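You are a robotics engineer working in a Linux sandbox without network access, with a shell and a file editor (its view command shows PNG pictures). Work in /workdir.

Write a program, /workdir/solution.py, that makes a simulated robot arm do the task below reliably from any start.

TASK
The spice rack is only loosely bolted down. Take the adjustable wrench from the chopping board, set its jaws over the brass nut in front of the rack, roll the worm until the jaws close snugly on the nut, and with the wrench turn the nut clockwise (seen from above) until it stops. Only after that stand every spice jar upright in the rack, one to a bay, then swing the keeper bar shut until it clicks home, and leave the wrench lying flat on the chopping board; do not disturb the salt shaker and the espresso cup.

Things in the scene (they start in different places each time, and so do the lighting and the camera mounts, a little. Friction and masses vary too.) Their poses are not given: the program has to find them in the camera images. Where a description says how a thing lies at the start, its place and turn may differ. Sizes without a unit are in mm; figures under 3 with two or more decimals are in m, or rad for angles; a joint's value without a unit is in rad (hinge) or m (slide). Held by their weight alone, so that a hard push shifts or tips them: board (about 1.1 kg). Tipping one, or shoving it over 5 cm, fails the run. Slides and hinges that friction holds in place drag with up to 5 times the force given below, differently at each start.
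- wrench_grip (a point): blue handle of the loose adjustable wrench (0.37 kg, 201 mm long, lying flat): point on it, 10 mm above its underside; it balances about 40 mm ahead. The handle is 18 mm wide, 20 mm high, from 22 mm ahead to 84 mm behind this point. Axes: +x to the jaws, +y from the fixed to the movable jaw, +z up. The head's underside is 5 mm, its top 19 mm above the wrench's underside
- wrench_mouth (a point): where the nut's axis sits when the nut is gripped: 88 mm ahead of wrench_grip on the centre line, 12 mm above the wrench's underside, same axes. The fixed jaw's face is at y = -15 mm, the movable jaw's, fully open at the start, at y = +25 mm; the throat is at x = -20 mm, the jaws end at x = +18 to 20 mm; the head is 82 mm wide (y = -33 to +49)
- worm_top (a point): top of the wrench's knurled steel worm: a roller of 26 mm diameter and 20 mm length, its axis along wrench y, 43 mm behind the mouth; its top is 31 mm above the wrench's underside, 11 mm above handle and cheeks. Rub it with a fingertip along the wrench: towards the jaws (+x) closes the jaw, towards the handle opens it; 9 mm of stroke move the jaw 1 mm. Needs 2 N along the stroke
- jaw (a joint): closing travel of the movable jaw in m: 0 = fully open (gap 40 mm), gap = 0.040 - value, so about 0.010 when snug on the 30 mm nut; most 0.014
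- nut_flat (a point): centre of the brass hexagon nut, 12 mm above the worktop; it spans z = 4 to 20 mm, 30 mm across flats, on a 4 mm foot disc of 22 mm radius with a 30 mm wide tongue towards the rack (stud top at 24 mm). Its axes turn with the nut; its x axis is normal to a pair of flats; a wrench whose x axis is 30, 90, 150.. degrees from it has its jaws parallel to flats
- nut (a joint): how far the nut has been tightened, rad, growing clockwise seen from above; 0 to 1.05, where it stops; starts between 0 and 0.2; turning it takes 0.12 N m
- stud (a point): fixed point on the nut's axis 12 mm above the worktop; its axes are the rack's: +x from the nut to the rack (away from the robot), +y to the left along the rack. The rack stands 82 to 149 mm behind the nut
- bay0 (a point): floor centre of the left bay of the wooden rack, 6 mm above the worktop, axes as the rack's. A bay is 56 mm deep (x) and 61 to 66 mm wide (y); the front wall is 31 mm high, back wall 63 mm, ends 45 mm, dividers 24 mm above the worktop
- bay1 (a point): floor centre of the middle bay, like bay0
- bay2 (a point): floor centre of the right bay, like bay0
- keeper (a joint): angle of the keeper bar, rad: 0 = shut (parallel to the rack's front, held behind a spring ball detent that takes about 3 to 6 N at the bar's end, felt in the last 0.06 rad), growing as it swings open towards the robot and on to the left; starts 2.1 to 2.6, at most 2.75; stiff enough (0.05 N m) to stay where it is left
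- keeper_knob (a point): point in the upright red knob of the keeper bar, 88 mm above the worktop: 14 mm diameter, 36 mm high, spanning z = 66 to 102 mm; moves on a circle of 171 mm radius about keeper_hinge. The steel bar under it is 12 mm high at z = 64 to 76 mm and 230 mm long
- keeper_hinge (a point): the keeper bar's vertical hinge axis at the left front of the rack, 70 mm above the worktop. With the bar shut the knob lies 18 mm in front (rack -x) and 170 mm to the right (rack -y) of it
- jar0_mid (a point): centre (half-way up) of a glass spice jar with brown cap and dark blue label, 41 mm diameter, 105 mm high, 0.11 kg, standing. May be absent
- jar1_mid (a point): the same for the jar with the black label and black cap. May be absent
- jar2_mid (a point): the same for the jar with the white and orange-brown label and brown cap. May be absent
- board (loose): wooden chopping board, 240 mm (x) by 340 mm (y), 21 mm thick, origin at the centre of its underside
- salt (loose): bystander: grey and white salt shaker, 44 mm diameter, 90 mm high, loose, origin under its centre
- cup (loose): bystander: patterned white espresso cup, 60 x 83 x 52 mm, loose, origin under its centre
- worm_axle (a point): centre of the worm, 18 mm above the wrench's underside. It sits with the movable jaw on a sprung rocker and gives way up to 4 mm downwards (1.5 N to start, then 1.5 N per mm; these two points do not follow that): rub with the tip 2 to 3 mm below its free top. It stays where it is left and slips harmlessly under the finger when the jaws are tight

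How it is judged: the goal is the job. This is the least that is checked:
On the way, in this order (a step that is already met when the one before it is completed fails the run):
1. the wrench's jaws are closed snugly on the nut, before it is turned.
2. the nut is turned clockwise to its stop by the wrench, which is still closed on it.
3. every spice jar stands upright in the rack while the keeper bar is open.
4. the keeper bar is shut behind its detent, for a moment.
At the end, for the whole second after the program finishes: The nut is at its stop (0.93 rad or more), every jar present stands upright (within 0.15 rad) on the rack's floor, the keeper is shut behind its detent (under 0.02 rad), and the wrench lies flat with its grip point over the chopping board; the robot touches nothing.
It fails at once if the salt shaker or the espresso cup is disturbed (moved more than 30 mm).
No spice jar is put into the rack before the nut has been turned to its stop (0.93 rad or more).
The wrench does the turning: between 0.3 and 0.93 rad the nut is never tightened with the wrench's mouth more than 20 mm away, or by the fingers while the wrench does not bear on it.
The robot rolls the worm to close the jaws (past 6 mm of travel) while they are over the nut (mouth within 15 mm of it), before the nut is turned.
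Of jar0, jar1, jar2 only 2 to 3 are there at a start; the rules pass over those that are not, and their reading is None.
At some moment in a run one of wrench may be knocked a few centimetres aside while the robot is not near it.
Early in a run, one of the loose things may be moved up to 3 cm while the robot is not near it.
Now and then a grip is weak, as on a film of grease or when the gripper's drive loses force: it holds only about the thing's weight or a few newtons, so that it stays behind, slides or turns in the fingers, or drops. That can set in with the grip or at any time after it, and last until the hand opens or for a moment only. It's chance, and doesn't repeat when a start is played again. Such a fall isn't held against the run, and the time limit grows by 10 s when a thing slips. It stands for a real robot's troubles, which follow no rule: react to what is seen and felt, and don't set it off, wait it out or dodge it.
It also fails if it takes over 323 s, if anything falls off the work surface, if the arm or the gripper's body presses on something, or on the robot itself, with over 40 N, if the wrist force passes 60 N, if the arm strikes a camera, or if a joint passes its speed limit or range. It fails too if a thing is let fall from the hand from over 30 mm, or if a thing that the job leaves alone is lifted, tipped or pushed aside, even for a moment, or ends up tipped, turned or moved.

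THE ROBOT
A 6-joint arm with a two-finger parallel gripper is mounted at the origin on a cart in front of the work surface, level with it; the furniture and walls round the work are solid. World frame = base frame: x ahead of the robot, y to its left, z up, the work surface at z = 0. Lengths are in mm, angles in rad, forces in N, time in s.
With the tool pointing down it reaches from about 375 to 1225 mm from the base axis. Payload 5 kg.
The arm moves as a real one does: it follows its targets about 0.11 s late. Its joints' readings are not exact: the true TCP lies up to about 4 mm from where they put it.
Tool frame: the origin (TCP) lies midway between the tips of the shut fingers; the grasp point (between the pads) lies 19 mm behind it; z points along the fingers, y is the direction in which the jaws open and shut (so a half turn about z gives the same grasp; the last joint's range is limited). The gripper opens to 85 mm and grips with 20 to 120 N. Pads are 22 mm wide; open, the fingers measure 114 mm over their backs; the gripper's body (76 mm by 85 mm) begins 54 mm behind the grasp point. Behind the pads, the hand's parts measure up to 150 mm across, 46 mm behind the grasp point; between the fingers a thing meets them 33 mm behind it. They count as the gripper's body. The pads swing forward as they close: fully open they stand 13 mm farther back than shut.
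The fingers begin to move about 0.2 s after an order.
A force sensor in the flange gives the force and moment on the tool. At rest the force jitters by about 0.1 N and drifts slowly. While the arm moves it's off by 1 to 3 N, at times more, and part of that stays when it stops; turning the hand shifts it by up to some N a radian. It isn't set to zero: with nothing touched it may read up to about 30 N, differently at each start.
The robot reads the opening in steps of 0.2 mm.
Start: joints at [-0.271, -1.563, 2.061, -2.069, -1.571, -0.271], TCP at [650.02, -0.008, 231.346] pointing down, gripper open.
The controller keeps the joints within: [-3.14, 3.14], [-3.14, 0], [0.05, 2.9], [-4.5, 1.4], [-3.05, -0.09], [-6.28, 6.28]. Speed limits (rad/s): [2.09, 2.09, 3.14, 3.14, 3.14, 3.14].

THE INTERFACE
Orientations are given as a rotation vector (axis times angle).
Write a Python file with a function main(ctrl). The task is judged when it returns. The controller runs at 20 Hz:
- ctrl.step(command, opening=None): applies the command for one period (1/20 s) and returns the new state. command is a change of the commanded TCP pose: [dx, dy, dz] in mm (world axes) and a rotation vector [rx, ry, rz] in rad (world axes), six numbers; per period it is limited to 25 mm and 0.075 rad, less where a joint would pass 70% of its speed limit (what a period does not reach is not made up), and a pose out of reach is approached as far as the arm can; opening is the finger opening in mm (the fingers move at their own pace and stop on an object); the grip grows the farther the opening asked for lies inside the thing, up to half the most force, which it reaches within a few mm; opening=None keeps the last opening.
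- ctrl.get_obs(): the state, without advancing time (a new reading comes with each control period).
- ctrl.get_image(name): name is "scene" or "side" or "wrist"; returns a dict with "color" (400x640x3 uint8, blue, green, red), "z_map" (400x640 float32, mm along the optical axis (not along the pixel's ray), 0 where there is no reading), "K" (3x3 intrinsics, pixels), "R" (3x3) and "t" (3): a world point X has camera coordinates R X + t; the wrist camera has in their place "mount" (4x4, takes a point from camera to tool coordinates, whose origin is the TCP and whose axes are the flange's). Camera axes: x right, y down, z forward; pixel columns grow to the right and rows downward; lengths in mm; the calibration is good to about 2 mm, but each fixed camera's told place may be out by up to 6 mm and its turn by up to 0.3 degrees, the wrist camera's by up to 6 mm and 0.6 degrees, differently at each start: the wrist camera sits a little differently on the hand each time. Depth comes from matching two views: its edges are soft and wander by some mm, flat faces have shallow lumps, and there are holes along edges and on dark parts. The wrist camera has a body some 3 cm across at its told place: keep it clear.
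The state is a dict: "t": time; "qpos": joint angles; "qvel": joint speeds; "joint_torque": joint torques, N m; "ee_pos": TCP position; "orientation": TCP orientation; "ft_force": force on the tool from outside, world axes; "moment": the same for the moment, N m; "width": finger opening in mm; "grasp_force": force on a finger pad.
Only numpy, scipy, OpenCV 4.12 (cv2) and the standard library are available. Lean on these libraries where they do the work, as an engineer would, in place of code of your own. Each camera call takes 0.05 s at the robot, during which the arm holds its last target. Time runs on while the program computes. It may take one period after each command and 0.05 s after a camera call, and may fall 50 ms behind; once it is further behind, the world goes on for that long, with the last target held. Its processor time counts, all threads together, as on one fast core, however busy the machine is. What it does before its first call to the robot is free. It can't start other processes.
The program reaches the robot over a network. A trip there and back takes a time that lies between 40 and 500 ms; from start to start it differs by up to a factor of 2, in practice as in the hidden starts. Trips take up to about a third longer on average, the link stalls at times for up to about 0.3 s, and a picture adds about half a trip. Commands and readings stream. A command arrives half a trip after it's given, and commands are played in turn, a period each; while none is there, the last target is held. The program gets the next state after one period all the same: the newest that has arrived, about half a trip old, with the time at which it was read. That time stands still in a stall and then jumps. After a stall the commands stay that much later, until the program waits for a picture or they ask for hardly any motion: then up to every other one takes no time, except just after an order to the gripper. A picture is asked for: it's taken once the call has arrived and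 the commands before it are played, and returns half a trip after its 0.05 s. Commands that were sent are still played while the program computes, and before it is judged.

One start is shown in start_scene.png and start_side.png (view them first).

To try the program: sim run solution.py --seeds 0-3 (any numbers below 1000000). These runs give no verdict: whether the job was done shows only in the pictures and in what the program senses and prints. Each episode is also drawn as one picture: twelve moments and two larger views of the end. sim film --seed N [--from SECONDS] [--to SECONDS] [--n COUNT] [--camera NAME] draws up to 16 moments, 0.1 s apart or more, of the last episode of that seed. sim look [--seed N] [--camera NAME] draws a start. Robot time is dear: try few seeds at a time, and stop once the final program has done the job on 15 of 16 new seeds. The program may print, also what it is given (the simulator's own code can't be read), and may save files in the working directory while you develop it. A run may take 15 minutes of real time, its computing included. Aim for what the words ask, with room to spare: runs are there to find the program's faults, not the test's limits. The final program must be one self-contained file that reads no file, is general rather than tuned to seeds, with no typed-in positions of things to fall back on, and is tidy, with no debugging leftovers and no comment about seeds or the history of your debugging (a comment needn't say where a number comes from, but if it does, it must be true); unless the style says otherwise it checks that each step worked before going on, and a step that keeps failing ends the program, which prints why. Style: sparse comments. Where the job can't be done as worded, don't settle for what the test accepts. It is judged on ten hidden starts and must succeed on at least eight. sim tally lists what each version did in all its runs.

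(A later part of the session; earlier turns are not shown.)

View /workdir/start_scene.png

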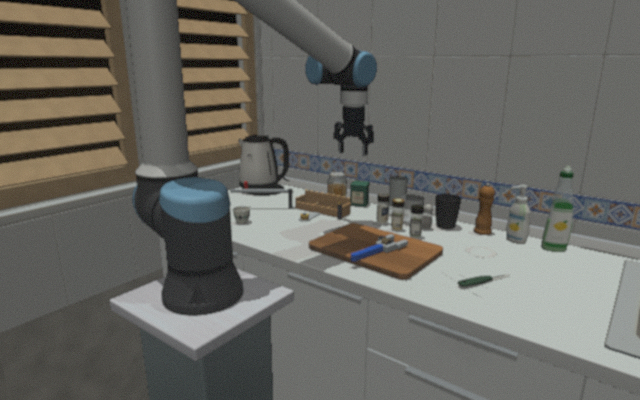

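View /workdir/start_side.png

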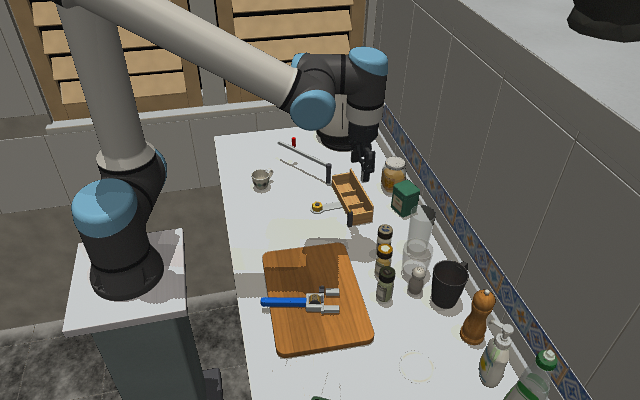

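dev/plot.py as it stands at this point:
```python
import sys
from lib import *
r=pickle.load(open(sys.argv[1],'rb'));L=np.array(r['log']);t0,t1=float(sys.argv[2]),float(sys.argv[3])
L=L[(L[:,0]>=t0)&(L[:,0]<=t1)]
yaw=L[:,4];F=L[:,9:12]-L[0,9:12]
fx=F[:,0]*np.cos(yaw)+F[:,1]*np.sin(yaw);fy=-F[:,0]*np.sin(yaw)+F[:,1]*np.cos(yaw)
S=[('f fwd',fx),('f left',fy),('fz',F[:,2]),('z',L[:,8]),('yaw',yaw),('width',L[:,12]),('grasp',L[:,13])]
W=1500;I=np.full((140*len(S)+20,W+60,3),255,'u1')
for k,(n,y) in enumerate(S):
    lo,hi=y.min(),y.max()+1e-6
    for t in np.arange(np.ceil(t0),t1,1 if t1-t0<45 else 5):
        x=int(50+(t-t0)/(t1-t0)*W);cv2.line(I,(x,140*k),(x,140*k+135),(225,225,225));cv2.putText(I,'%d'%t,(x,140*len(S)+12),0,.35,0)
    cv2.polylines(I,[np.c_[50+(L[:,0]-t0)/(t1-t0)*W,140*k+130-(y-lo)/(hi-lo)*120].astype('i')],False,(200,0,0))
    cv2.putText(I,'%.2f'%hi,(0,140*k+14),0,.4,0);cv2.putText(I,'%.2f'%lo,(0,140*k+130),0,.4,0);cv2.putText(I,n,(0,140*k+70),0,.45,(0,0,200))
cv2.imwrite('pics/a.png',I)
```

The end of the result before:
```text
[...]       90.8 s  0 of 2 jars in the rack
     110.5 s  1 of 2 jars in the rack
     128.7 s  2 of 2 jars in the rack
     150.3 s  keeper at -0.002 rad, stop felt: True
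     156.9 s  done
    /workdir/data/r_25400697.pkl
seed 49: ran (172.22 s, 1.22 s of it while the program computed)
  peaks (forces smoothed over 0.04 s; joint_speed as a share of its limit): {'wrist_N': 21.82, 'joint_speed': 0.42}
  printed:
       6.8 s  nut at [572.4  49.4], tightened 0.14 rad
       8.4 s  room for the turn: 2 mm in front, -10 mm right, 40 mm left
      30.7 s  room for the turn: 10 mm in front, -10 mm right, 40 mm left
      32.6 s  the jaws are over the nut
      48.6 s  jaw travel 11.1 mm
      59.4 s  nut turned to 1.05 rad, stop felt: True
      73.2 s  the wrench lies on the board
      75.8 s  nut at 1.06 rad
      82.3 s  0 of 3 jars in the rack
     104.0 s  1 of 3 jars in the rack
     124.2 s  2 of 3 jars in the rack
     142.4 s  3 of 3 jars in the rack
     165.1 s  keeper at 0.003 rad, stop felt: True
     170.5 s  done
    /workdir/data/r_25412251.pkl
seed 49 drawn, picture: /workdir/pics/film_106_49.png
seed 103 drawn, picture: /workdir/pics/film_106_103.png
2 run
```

```bash
cd /workdir && sim film --seed 103 --from 56 --to 76 --n 12 --camera scene; sim film --seed 49 --from 56 --to 72 --n 12 --camera scene; python3 dev/plot.py data/r_25400697.pkl 50 80
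```

```text
picture: /workdir/pics/part_7_103.png
picture: /workdir/pics/part_8_49.png
```

View /workdir/pics/part_7_103.png

View /workdir/pics/a.png

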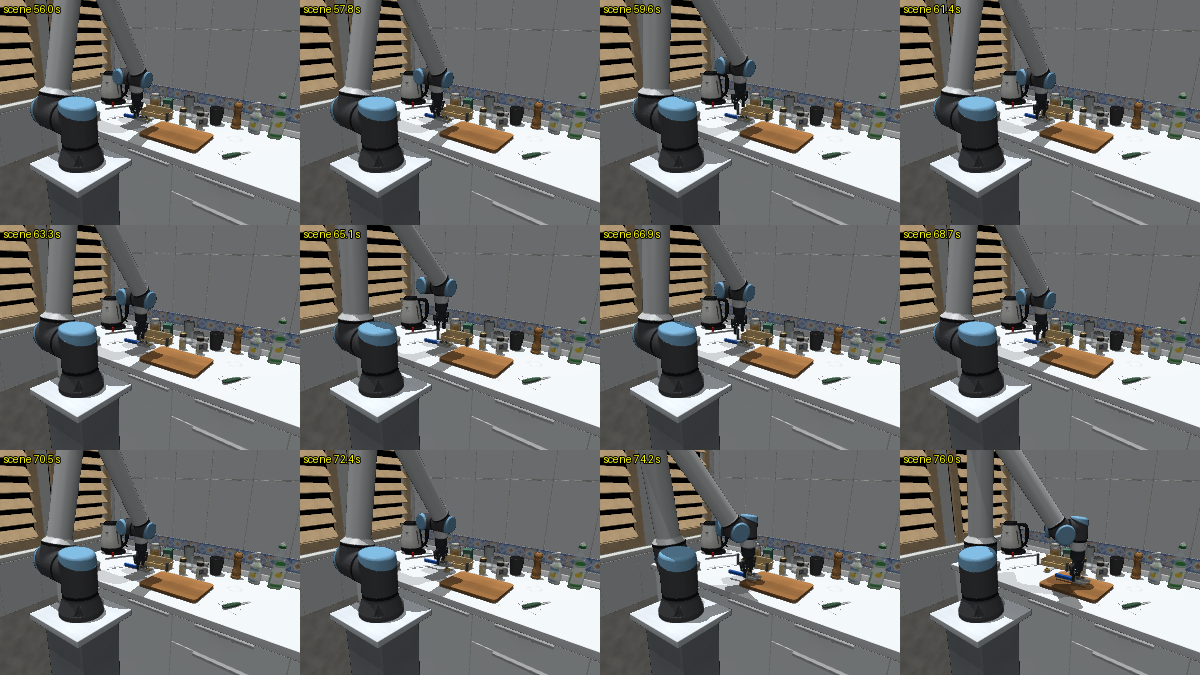

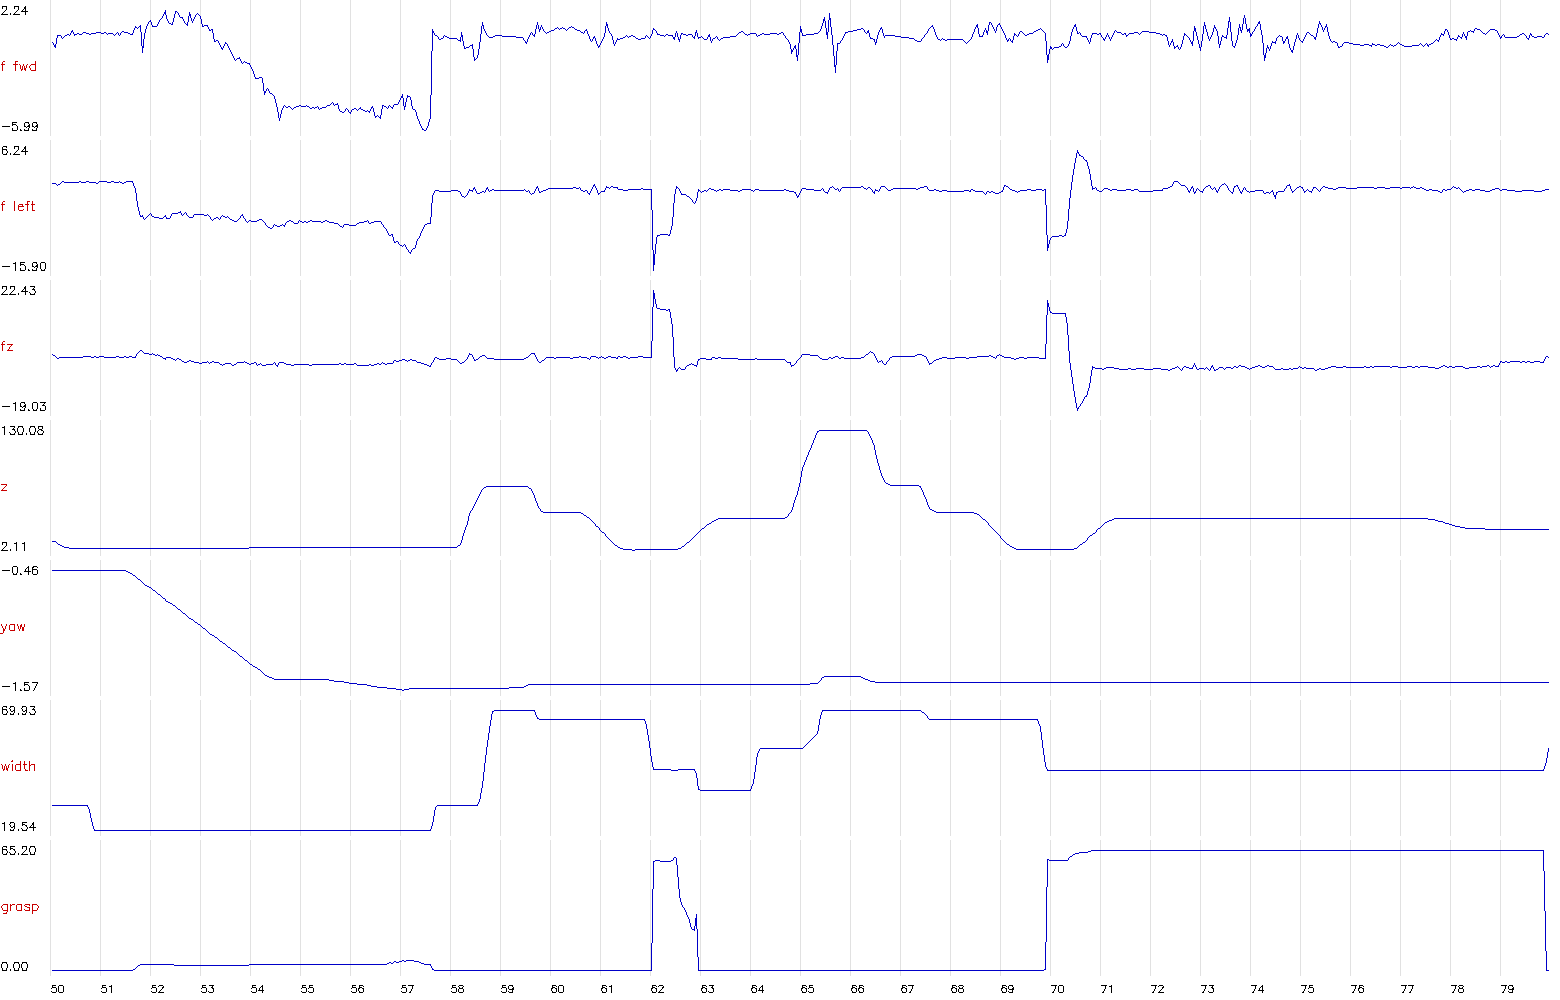

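```bash
cd /workdir && md5sum solution.py && sim run solution.py --seeds 200-203 2>&1; cat dev/ends.py
```

```text
42ad98c7f9353cb929067fdb6138854f  solution.py
seed 200: ran (178.21 s, 0.28 s of it while the program computed)
  peaks (forces smoothed over 0.04 s; joint_speed as a share of its limit): {'wrist_N': 22.06, 'joint_speed': 0.42}
  printed:
       7.0 s  nut at [556.5 163.2], tightened 0.00 rad
       8.6 s  room for the turn: 35 mm in front, 40 mm right, 35 mm left
      31.9 s  the jaws are over the nut
      47.5 s  jaw travel 10.7 mm
      58.7 s  nut turned to 1.05 rad, stop felt: True
      73.3 s  the wrench lies on the board
      76.4 s  nut at 1.06 rad
      84.4 s  0 of 3 jars in the rack
     107.1 s  1 of 3 jars in the rack
     130.2 s  2 of 3 jars in the rack
     149.0 s  3 of 3 jars in the rack
     171.6 s  keeper at 0.002 rad, stop felt: True
     176.8 s  done
seed 201: ran (153.52 s, 0.3 s of it while the program computed)
  peaks (forces smoothed over 0.04 s; joint_speed as a share of its limit): {'wrist_N': 19.97, 'joint_speed': 0.42}
  printed:
       6.9 s  nut at [592.6  21.9], tightened 0.10 rad
       8.5 s  room for the turn: -9 mm in front, -10 mm right, 40 mm left
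      15.6 s  the wrench has slipped
      38.7 s  the jaws are over the nut
      53.8 s  jaw travel 10.8 mm
      64.3 s  nut turned to 1.05 rad, stop felt: True
      78.5 s  the wrench lies on the board
      81.5 s  nut at 1.05 rad
      88.1 s  0 of 2 jars in the rack
     106.5 s  1 of 2 jars in the rack
     124.1 s  2 of 2 jars in the rack
     145.3 s  keeper at -0.003 rad, stop felt: True
     152.1 s  done
seed 202: ran (157.29 s, 0.4 s of it while the program computed)
  peaks (forces smoothed over 0.04 s; joint_speed as a share of its limit): {'wrist_N': 22.55, 'joint_speed': 0.42}
  printed:
       6.8 s  nut at [548.8 154.8], tightened 0.10 rad
       8.5 s  room for the turn: 40 mm in front, 37 mm right, 40 mm left
      29.2 s  the jaws are over the nut
      44.0 s  jaw travel 10.3 mm
      54.7 s  nut turned to 1.05 rad, stop felt: True
      69.6 s  the wrench lies on the board
      72.5 s  nut at 1.06 rad
      80.2 s  0 of 2 jars in the rack
     101.4 s  1 of 2 jars in the rack
     110.9 s  the jar has slipped
     113.5 s  1 of 2 jars in the rack
     128.7 s  2 of 2 jars in the rack
     150.5 s  keeper at -0.001 rad, stop felt: True
     155.9 s  done
seed 203: ran (191.43 s, 0.31 s of it while the program computed)
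  peaks (forces smoothed over 0.04 s; joint_speed as a share of its limit): {'wrist_N': 24.47, 'joint_speed': 0.43}
  printed:
       7.2 s  nut at [548.4  12.4], tightened 0.20 rad
       8.9 s  room for the turn: 40 mm in front, -9 mm right, 40 mm left
      30.6 s  the jaws are over the nut
      46.8 s  jaw travel 11.0 mm
      57.1 s  nut turned to 1.06 rad, stop felt: True
      61.9 s  the wrench has slipped
      79.0 s  the wrench lies on the board
      81.6 s  nut at 1.06 rad
      89.3 s  0 of 3 jars in the rack
      96.7 s  the jar has slipped
     102.0 s  0 of 3 jars in the rack
     123.7 s  1 of 3 jars in the rack
     144.4 s  2 of 3 jars in the rack
     162.3 s  3 of 3 jars in the rack
     183.9 s  keeper at -0.001 rad, stop felt: True
     190.0 s  done
seed 200 drawn, picture: /workdir/pics/film_110_200.png
seed 201 drawn, picture: /workdir/pics/film_110_201.png
seed 202 drawn, picture: /workdir/pics/film_110_202.png
seed 203 drawn, picture: /workdir/pics/film_110_203.png
4 run
import sys,cv2,glob,numpy as np,subprocess,os
T=[]
for s in sys.argv[1:]:
    f=max(glob.glob(f'pics/film_*_{s}.png'),key=os.path.getmtime);e=cv2.imread(f)[675:,600:]
    if not os.path.exists(f'data/look_{s}.png'):
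        p=subprocess.check_output(['sim','look','--seed',s,'--camera','side']).decode().split()[-1];os.rename(p,f'data/look_{s}.png')
    a=cv2.imread(f'data/look_{s}.png')[:,320-267:320+267];a=cv2.resize(a,(600,450))
    c=np.hstack([a[90:,130:],e[90:,130:]]);cv2.putText(c,s,(5,350),0,.9,(0,0,255),2);T.append(c)
while len(T)%2:T.append(T[0]*0)
cv2.imwrite('pics/a.png',np.vstack([np.hstack(T[i:i+2]) for i in range(0,len(T),2)]))
```

```bash
cd /workdir && python3 dev/ends.py 200 201 202 203; sim tally | tail -3
```

View /workdir/pics/a.png

```text
version 17, dev/cur.py: 2 runs, on seeds 49,103; peak wrist force 19 N, highest fall 0 mm, largest shift of a thing to be left alone 0 mm
version 18, dev/cur.py: 2 runs, on seeds 49,103; peak wrist force 22 N, highest fall 0 mm, largest shift of a thing to be left alone 0 mm
version 19, solution.py as it stands: 4 runs, on seeds 200-203; peak wrist force 24 N, highest fall 2 mm, largest shift of a thing to be left alone 0 mm
```

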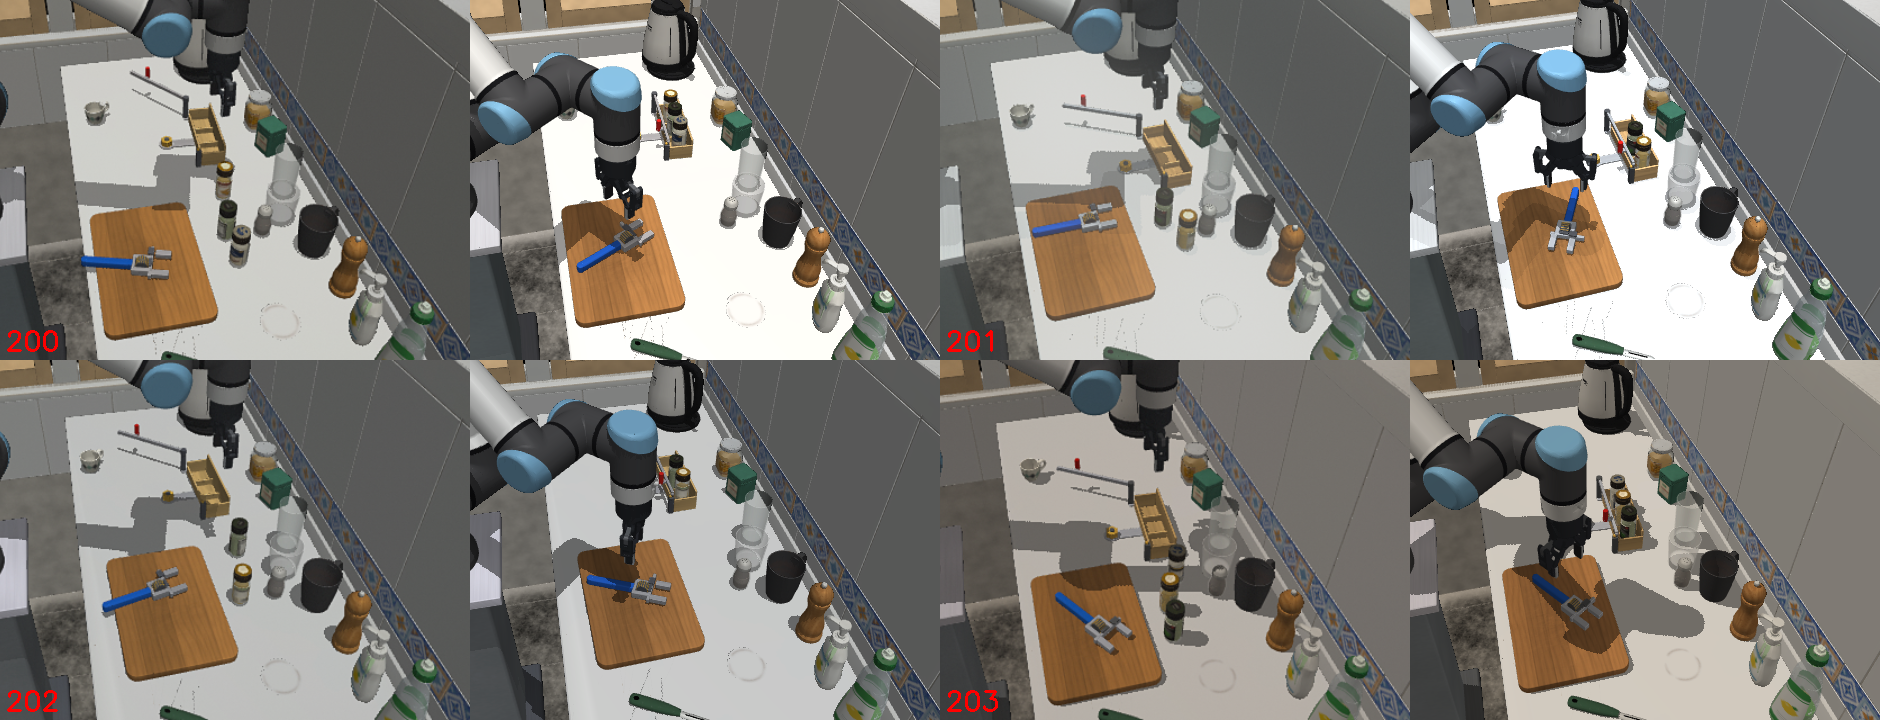

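```bash
cd /workdir && sim run solution.py --seeds 204-207 2>&1; python3 dev/ends.py 204 205 206 207; sim tally | tail -1
```

View /workdir/pics/a.png

```text
seed 204: ran (199.41 s, 0.39 s of it while the program computed)
  peaks (forces smoothed over 0.04 s; joint_speed as a share of its limit): {'wrist_N': 21.53, 'joint_speed': 0.45}
  printed:
       7.2 s  nut at [561.1  15.5], tightened 0.14 rad
       8.9 s  room for the turn: 5 mm in front, -10 mm right, 40 mm left
      17.1 s  the wrench has slipped
      27.6 s  the wrench has slipped
      54.8 s  room for the turn: 5 mm in front, -10 mm right, 40 mm left
      56.7 s  the jaws are not seated on the nut
      78.6 s  room for the turn: 10 mm in front, -10 mm right, 40 mm left
      80.5 s  the jaws are over the nut
      96.9 s  jaw travel 11.0 mm
     108.3 s  nut turned to 1.06 rad, stop felt: True
     122.3 s  the wrench lies on the board
     124.9 s  nut at 1.06 rad
     131.6 s  0 of 2 jars in the rack
     151.7 s  1 of 2 jars in the rack
     169.4 s  2 of 2 jars in the rack
     192.2 s  keeper at 0.002 rad, stop felt: True
     198.0 s  done
seed 205: ran (167.69 s, 0.64 s of it while the program computed)
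  peaks (forces smoothed over 0.04 s; joint_speed as a share of its limit): {'wrist_N': 22.76, 'joint_speed': 0.43}
  printed:
       7.2 s  nut at [539.8  31.7], tightened 0.08 rad
       8.8 s  room for the turn: 39 mm in front, -9 mm right, 40 mm left
      28.9 s  the jaws are over the nut
      44.6 s  jaw travel 10.9 mm
      55.3 s  nut turned to 1.05 rad, stop felt: True
      69.0 s  the wrench lies on the board
      71.6 s  nut at 1.06 rad
      78.2 s  0 of 3 jars in the rack
     100.8 s  1 of 3 jars in the rack
     120.8 s  2 of 3 jars in the rack
     138.7 s  3 of 3 jars in the rack
     160.2 s  keeper at -0.002 rad, stop felt: True
     166.3 s  done
seed 206: ran (173.67 s, 0.31 s of it while the program computed)
  peaks (forces smoothed over 0.04 s; joint_speed as a share of its limit): {'wrist_N': 26.27, 'joint_speed': 0.42}
  printed:
       6.9 s  nut at [516.9 116.9], tightened 0.09 rad
       8.6 s  room for the turn: 29 mm in front, -7 mm right, 11 mm left
      31.2 s  room for the turn: 30 mm in front, -7 mm right, 11 mm left
      32.9 s  the jaws are over the nut
      48.5 s  jaw travel 10.8 mm
      59.4 s  nut turned to 1.05 rad, stop felt: True
      73.8 s  the wrench lies on the board
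      76.6 s  nut at 1.06 rad
      84.3 s  0 of 3 jars in the rack
     106.4 s  1 of 3 jars in the rack
     127.0 s  2 of 3 jars in the rack
     144.6 s  3 of 3 jars in the rack
     166.7 s  keeper at 0.000 rad, stop felt: True
     172.3 s  done
seed 207: ran (160.56 s, 0.17 s of it while the program computed)
  peaks (forces smoothed over 0.04 s; joint_speed as a share of its limit): {'wrist_N': 22.66, 'joint_speed': 0.42}
  printed:
       7.0 s  nut at [574.8  81.9], tightened 0.03 rad
       8.8 s  room for the turn: 40 mm in front, 7 mm right, 40 mm left
      16.6 s  the wrench has slipped
      40.7 s  the jaws are over the nut
      57.2 s  jaw travel 11.4 mm
      68.0 s  nut turned to 1.06 rad, stop felt: True
      82.7 s  the wrench lies on the board
      85.6 s  nut at 1.06 rad
      93.4 s  0 of 2 jars in the rack
     113.2 s  1 of 2 jars in the rack
     131.6 s  2 of 2 jars in the rack
     153.5 s  keeper at -0.003 rad, stop felt: True
     159.1 s  done
seed 204 drawn, picture: /workdir/pics/film_114_204.png
seed 205 drawn, picture: /workdir/pics/film_114_205.png
seed 206 drawn, picture: /workdir/pics/film_114_206.png
seed 207 drawn, picture: /workdir/pics/film_114_207.png
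4 run
version 19, solution.py as it stands: 8 runs, on seeds 200-207; peak wrist force 26 N, highest fall 2 mm, largest shift of a thing to be left alone 0 mm
```

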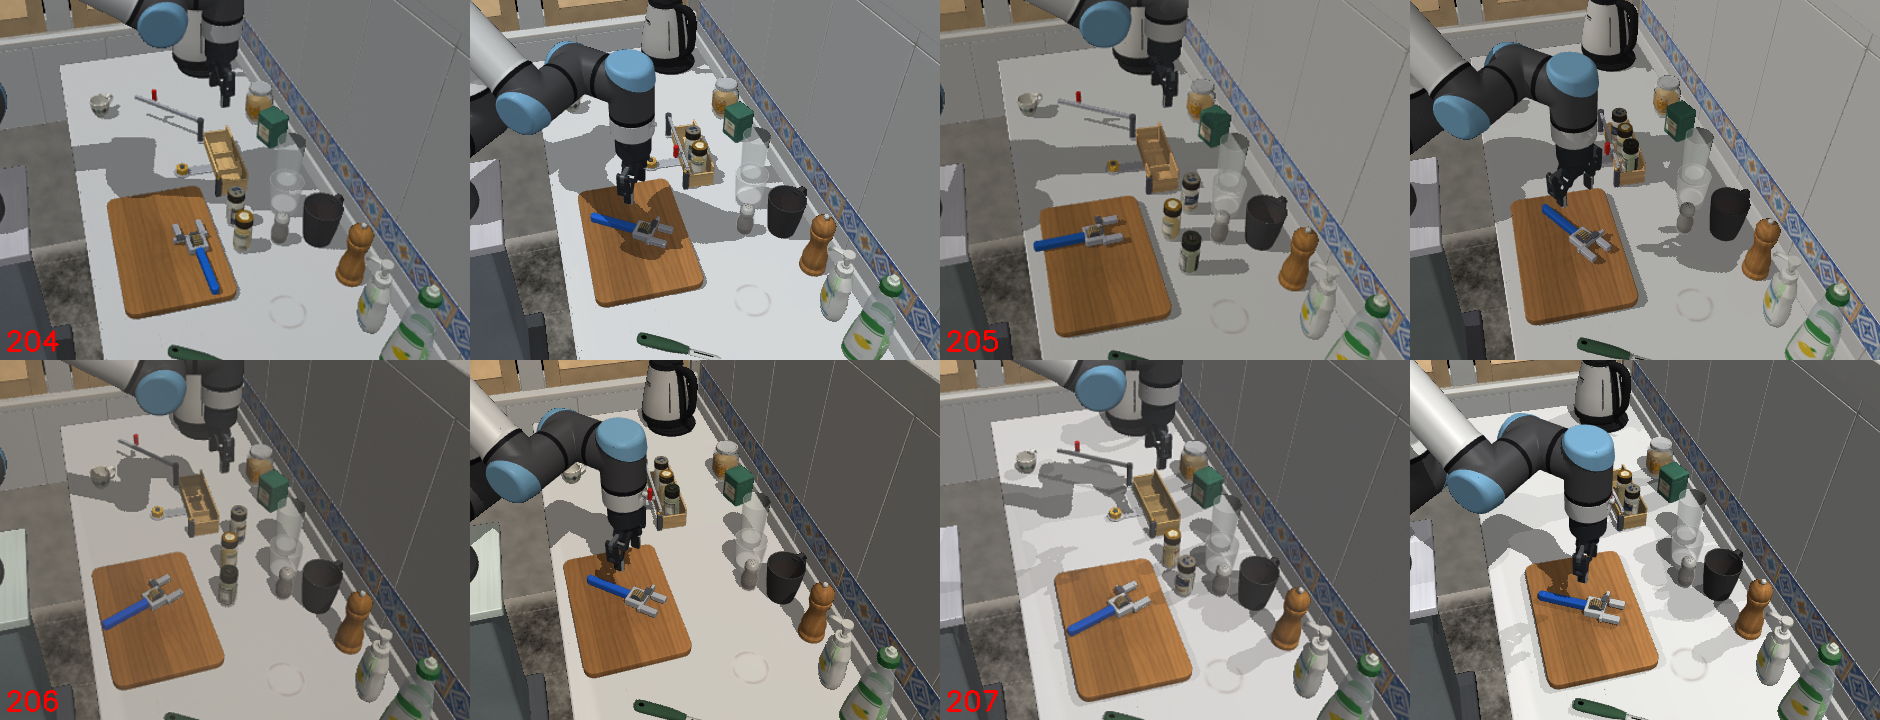

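```bash
cd /workdir && sim film --seed 204 --from 50 --to 58 --n 12 --camera side; sim run solution.py --seeds 208-211 2>&1; python3 dev/ends.py 208 209 210 211; sim tally | tail -1; cp $(ls -t pics/part_*_204.png | head -1) pics/b.png
```

View /workdir/pics/b.png

View /workdir/pics/a.png

```text
picture: /workdir/pics/part_9_204.png
seed 208: ran (187.49 s, 0.38 s of it while the program computed)
  peaks (forces smoothed over 0.04 s; joint_speed as a share of its limit): {'wrist_N': 21.86, 'joint_speed': 0.42}
  printed:
       7.8 s  nut at [555.7 176.3], tightened 0.02 rad
       9.5 s  room for the turn: 40 mm in front, -2 mm right, 40 mm left
      32.9 s  the jaws are over the nut
      49.1 s  jaw travel 10.9 mm
      61.2 s  nut turned to 1.06 rad, stop felt: True
      76.8 s  the wrench lies on the board
      79.9 s  nut at 1.06 rad
      88.6 s  0 of 3 jars in the rack
     112.7 s  1 of 3 jars in the rack
     134.8 s  2 of 3 jars in the rack
     155.0 s  3 of 3 jars in the rack
     179.8 s  keeper at -0.004 rad, stop felt: True
     186.0 s  done
seed 209: ran (223.5 s, 0.15 s of it while the program computed)
  peaks (forces smoothed over 0.04 s; joint_speed as a share of its limit): {'wrist_N': 26.18, 'joint_speed': 0.43}
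  printed:
       8.0 s  nut at [498.2 184.5], tightened 0.12 rad
       9.9 s  room for the turn: 16 mm in front, 7 mm right, -9 mm left
      36.4 s  room for the turn: 16 mm in front, 8 mm right, -9 mm left
      38.5 s  the jaws are over the nut
      55.1 s  jaw travel 11.4 mm
      66.7 s  nut turned to 1.06 rad, stop felt: True
      82.5 s  the wrench lies on the board
      85.6 s  nut at 1.06 rad
      94.2 s  0 of 3 jars in the rack
     101.7 s  the jar has slipped
     107.6 s  0 of 3 jars in the rack
     131.3 s  1 of 3 jars in the rack
     137.6 s  the jar has slipped
     147.7 s  1 of 3 jars in the rack
     170.1 s  2 of 3 jars in the rack
     190.7 s  3 of 3 jars in the rack
     215.7 s  keeper at 0.003 rad, stop felt: True
     222.0 s  done
seed 210: ran (160.77 s, 0.1 s of it while the program computed)
  peaks (forces smoothed over 0.04 s; joint_speed as a share of its limit): {'wrist_N': 23.42, 'joint_speed': 0.42}
  printed:
       7.3 s  nut at [555.  135.1], tightened 0.19 rad
       9.2 s  room for the turn: 39 mm in front, -9 mm right, 20 mm left
      31.8 s  the jaws are over the nut
      48.1 s  jaw travel 11.0 mm
      59.0 s  nut turned to 1.05 rad, stop felt: True
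      74.0 s  the wrench lies on the board
      77.0 s  nut at 1.06 rad
      85.7 s  0 of 2 jars in the rack
     109.6 s  1 of 2 jars in the rack
     129.6 s  2 of 2 jars in the rack
     153.6 s  keeper at 0.005 rad, stop felt: True
     159.3 s  done
seed 211: ran (155.6 s, 0.28 s of it while the program computed)
  peaks (forces smoothed over 0.04 s; joint_speed as a share of its limit): {'wrist_N': 23.14, 'joint_speed': 0.42}
  printed:
       7.2 s  nut at [522.3 142. ], tightened 0.18 rad
       9.1 s  room for the turn: 40 mm in front, 38 mm right, 40 mm left
      32.7 s  the jaws are over the nut
      48.4 s  jaw travel 10.5 mm
      58.8 s  nut turned to 1.05 rad, stop felt: True
      74.1 s  the wrench lies on the board
      77.3 s  nut at 1.05 rad
      86.1 s  0 of 2 jars in the rack
     105.4 s  1 of 2 jars in the rack
     124.1 s  2 of 2 jars in the rack
     147.5 s  keeper at -0.003 rad, stop felt: True
     154.2 s  done
seed 208 drawn, picture: /workdir/pics/film_118_208.png
seed 209 drawn, picture: /workdir/pics/film_118_209.png
seed 210 drawn, picture: /workdir/pics/film_118_210.png
seed 211 drawn, picture: /workdir/pics/film_118_211.png
4 run
version 19, solution.py as it stands: 12 runs, on seeds 200-211; peak wrist force 26 N, highest fall 2 mm, largest shift of a thing to be left alone 0 mm
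```

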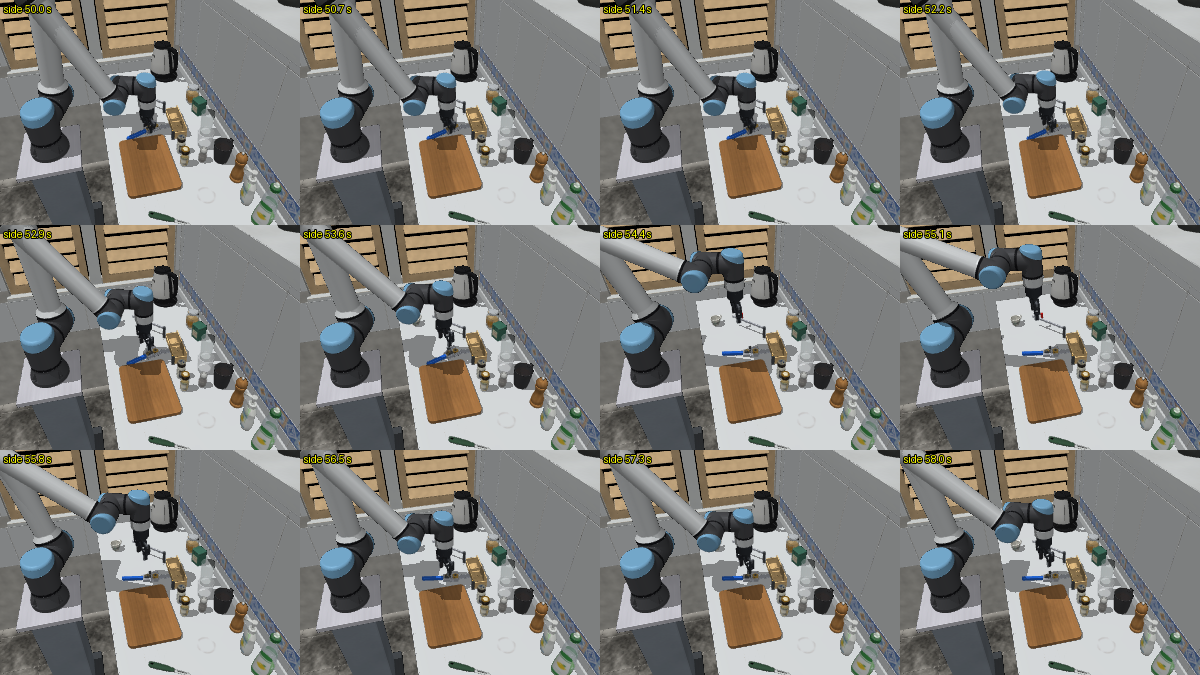

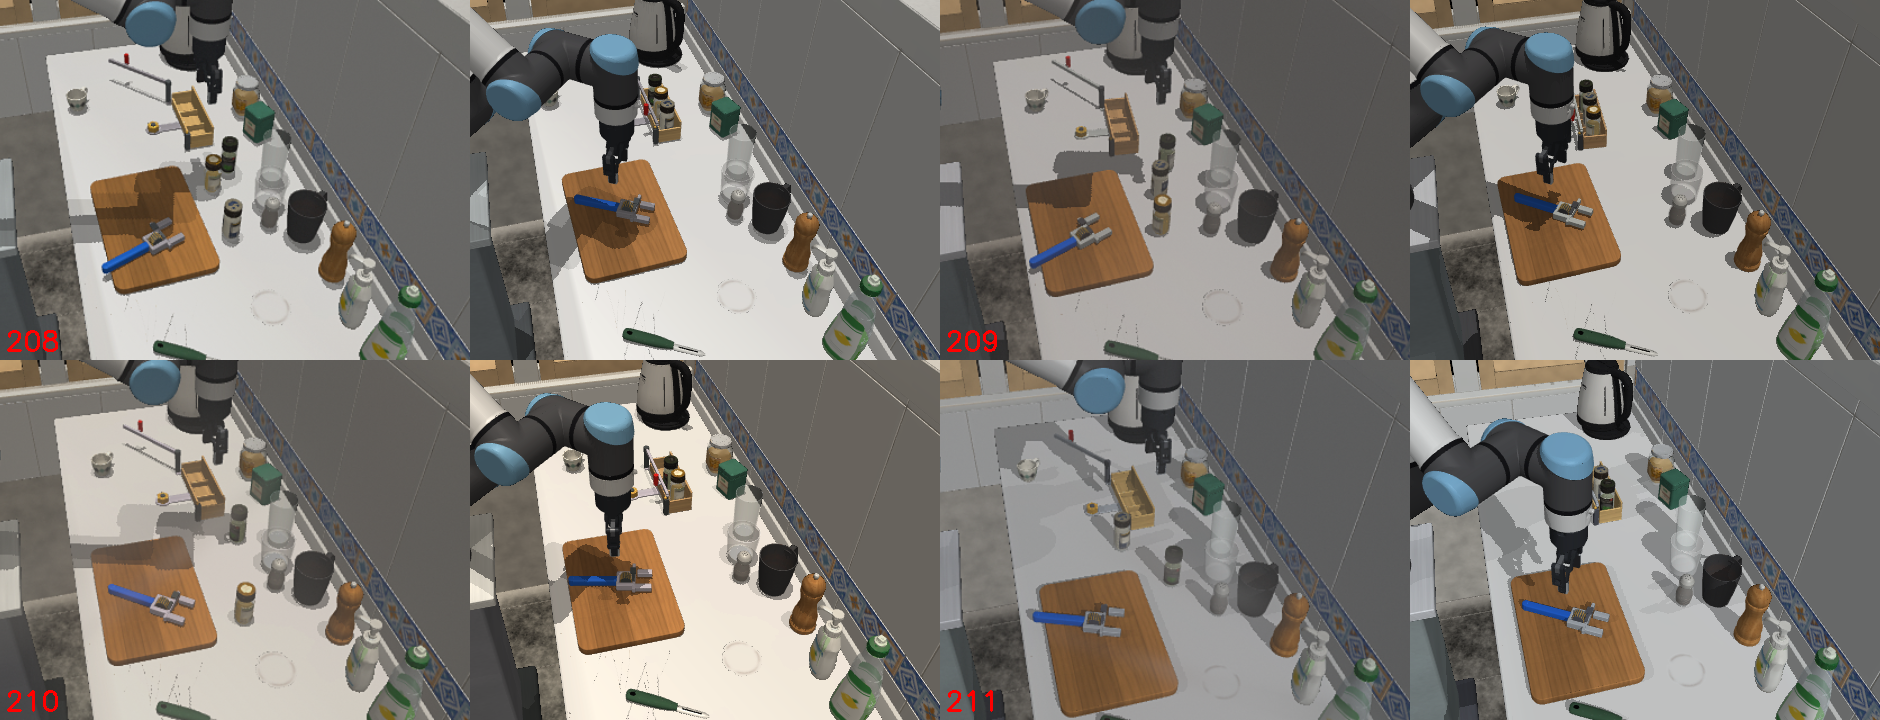

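```bash
cd /workdir && sim run solution.py --seeds 212-215 2>&1; python3 dev/ends.py 212 213 214 215; sim tally | tail -1; md5sum solution.py
```

View /workdir/pics/a.png

```text
seed 212: ran (154.52 s, 0.39 s of it while the program computed)
  peaks (forces smoothed over 0.04 s; joint_speed as a share of its limit): {'wrist_N': 22.7, 'joint_speed': 0.43}
  printed:
       7.5 s  nut at [503.2 101.6], tightened 0.02 rad
       9.2 s  room for the turn: 40 mm in front, -9 mm right, 40 mm left
      30.7 s  the jaws are over the nut
      46.4 s  jaw travel 10.7 mm
      57.8 s  nut turned to 1.06 rad, stop felt: True
      72.7 s  the wrench lies on the board
      75.5 s  nut at 1.05 rad
      83.7 s  0 of 2 jars in the rack
     105.1 s  1 of 2 jars in the rack
     124.1 s  2 of 2 jars in the rack
     147.1 s  keeper at -0.002 rad, stop felt: True
     153.1 s  done
seed 213: ran (179.48 s, 0.39 s of it while the program computed)
  peaks (forces smoothed over 0.04 s; joint_speed as a share of its limit): {'wrist_N': 22.99, 'joint_speed': 0.41}
  printed:
       7.5 s  nut at [578.5 108.4], tightened 0.13 rad
       9.2 s  room for the turn: 40 mm in front, -9 mm right, 40 mm left
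      31.4 s  the jaws are over the nut
      47.2 s  jaw travel 10.4 mm
      58.4 s  nut turned to 1.06 rad, stop felt: True
      73.3 s  the wrench lies on the board
      76.1 s  nut at 1.06 rad
      84.3 s  0 of 3 jars in the rack
     107.0 s  1 of 3 jars in the rack
     129.3 s  2 of 3 jars in the rack
     148.6 s  3 of 3 jars in the rack
     172.0 s  keeper at -0.000 rad, stop felt: True
     178.0 s  done
seed 214: ran (188.08 s, 0.3 s of it while the program computed)
  peaks (forces smoothed over 0.04 s; joint_speed as a share of its limit): {'wrist_N': 23.18, 'joint_speed': 0.42}
  printed:
       7.6 s  nut at [562.5 185. ], tightened 0.17 rad
       9.5 s  room for the turn: 40 mm in front, 40 mm right, 40 mm left
      32.3 s  the jaws are over the nut
      47.5 s  jaw travel 10.5 mm
      58.6 s  nut turned to 1.05 rad, stop felt: True
      74.5 s  the wrench lies on the board
      77.9 s  nut at 1.05 rad
      87.9 s  0 of 3 jars in the rack
     113.0 s  1 of 3 jars in the rack
     136.9 s  2 of 3 jars in the rack
     156.6 s  3 of 3 jars in the rack
     180.1 s  keeper at -0.001 rad, stop felt: True
     186.6 s  done
seed 215: ran (193.82 s, 0.32 s of it while the program computed)
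  peaks (forces smoothed over 0.04 s; joint_speed as a share of its limit): {'wrist_N': 21.27, 'joint_speed': 0.42}
  printed:
       7.5 s  nut at [560.1  65.7], tightened 0.07 rad
       9.3 s  room for the turn: 40 mm in front, -9 mm right, 40 mm left
      31.1 s  the jaws are over the nut
      46.9 s  jaw travel 10.4 mm
      58.7 s  nut turned to 1.06 rad, stop felt: True
      73.4 s  the wrench lies on the board
      76.3 s  nut at 1.06 rad
      84.8 s  0 of 3 jars in the rack
     108.0 s  1 of 3 jars in the rack
     131.7 s  2 of 3 jars in the rack
     138.0 s  the jar has slipped
     144.3 s  2 of 3 jars in the rack
     162.4 s  3 of 3 jars in the rack
     186.1 s  keeper at 0.001 rad, stop felt: True
     192.3 s  done
seed 212 drawn, picture: /workdir/pics/film_122_212.png
seed 213 drawn, picture: /workdir/pics/film_122_213.png
seed 214 drawn, picture: /workdir/pics/film_122_214.png
seed 215 drawn, picture: /workdir/pics/film_122_215.png
4 run
version 19, solution.py as it stands: 16 runs, on seeds 200-215; peak wrist force 26 N, highest fall 2 mm, largest shift of a thing to be left alone 0 mm
42ad98c7f9353cb929067fdb6138854f  solution.py
```

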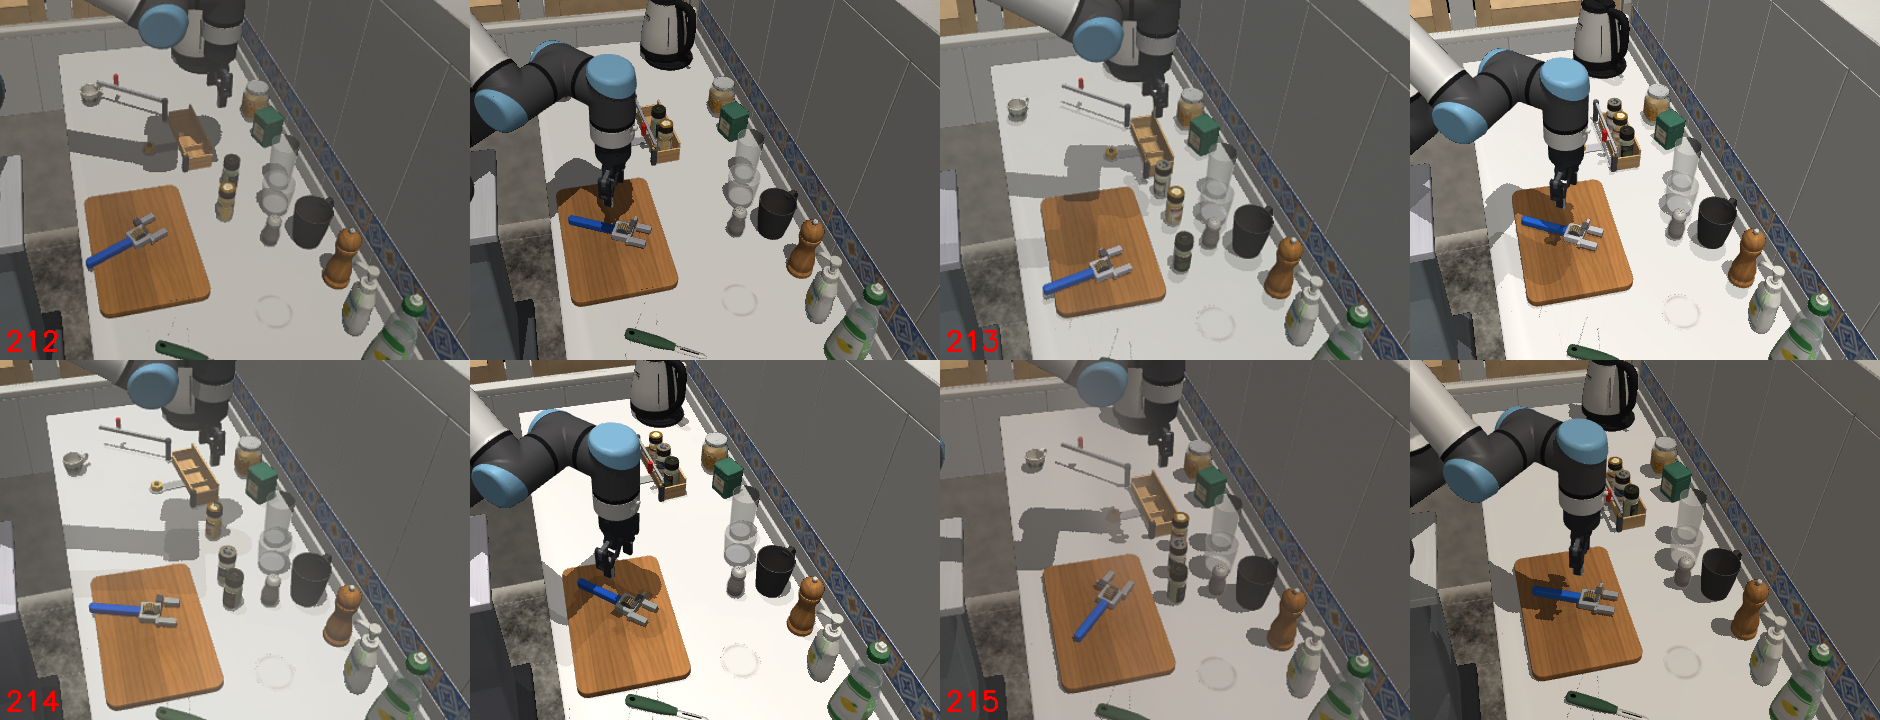

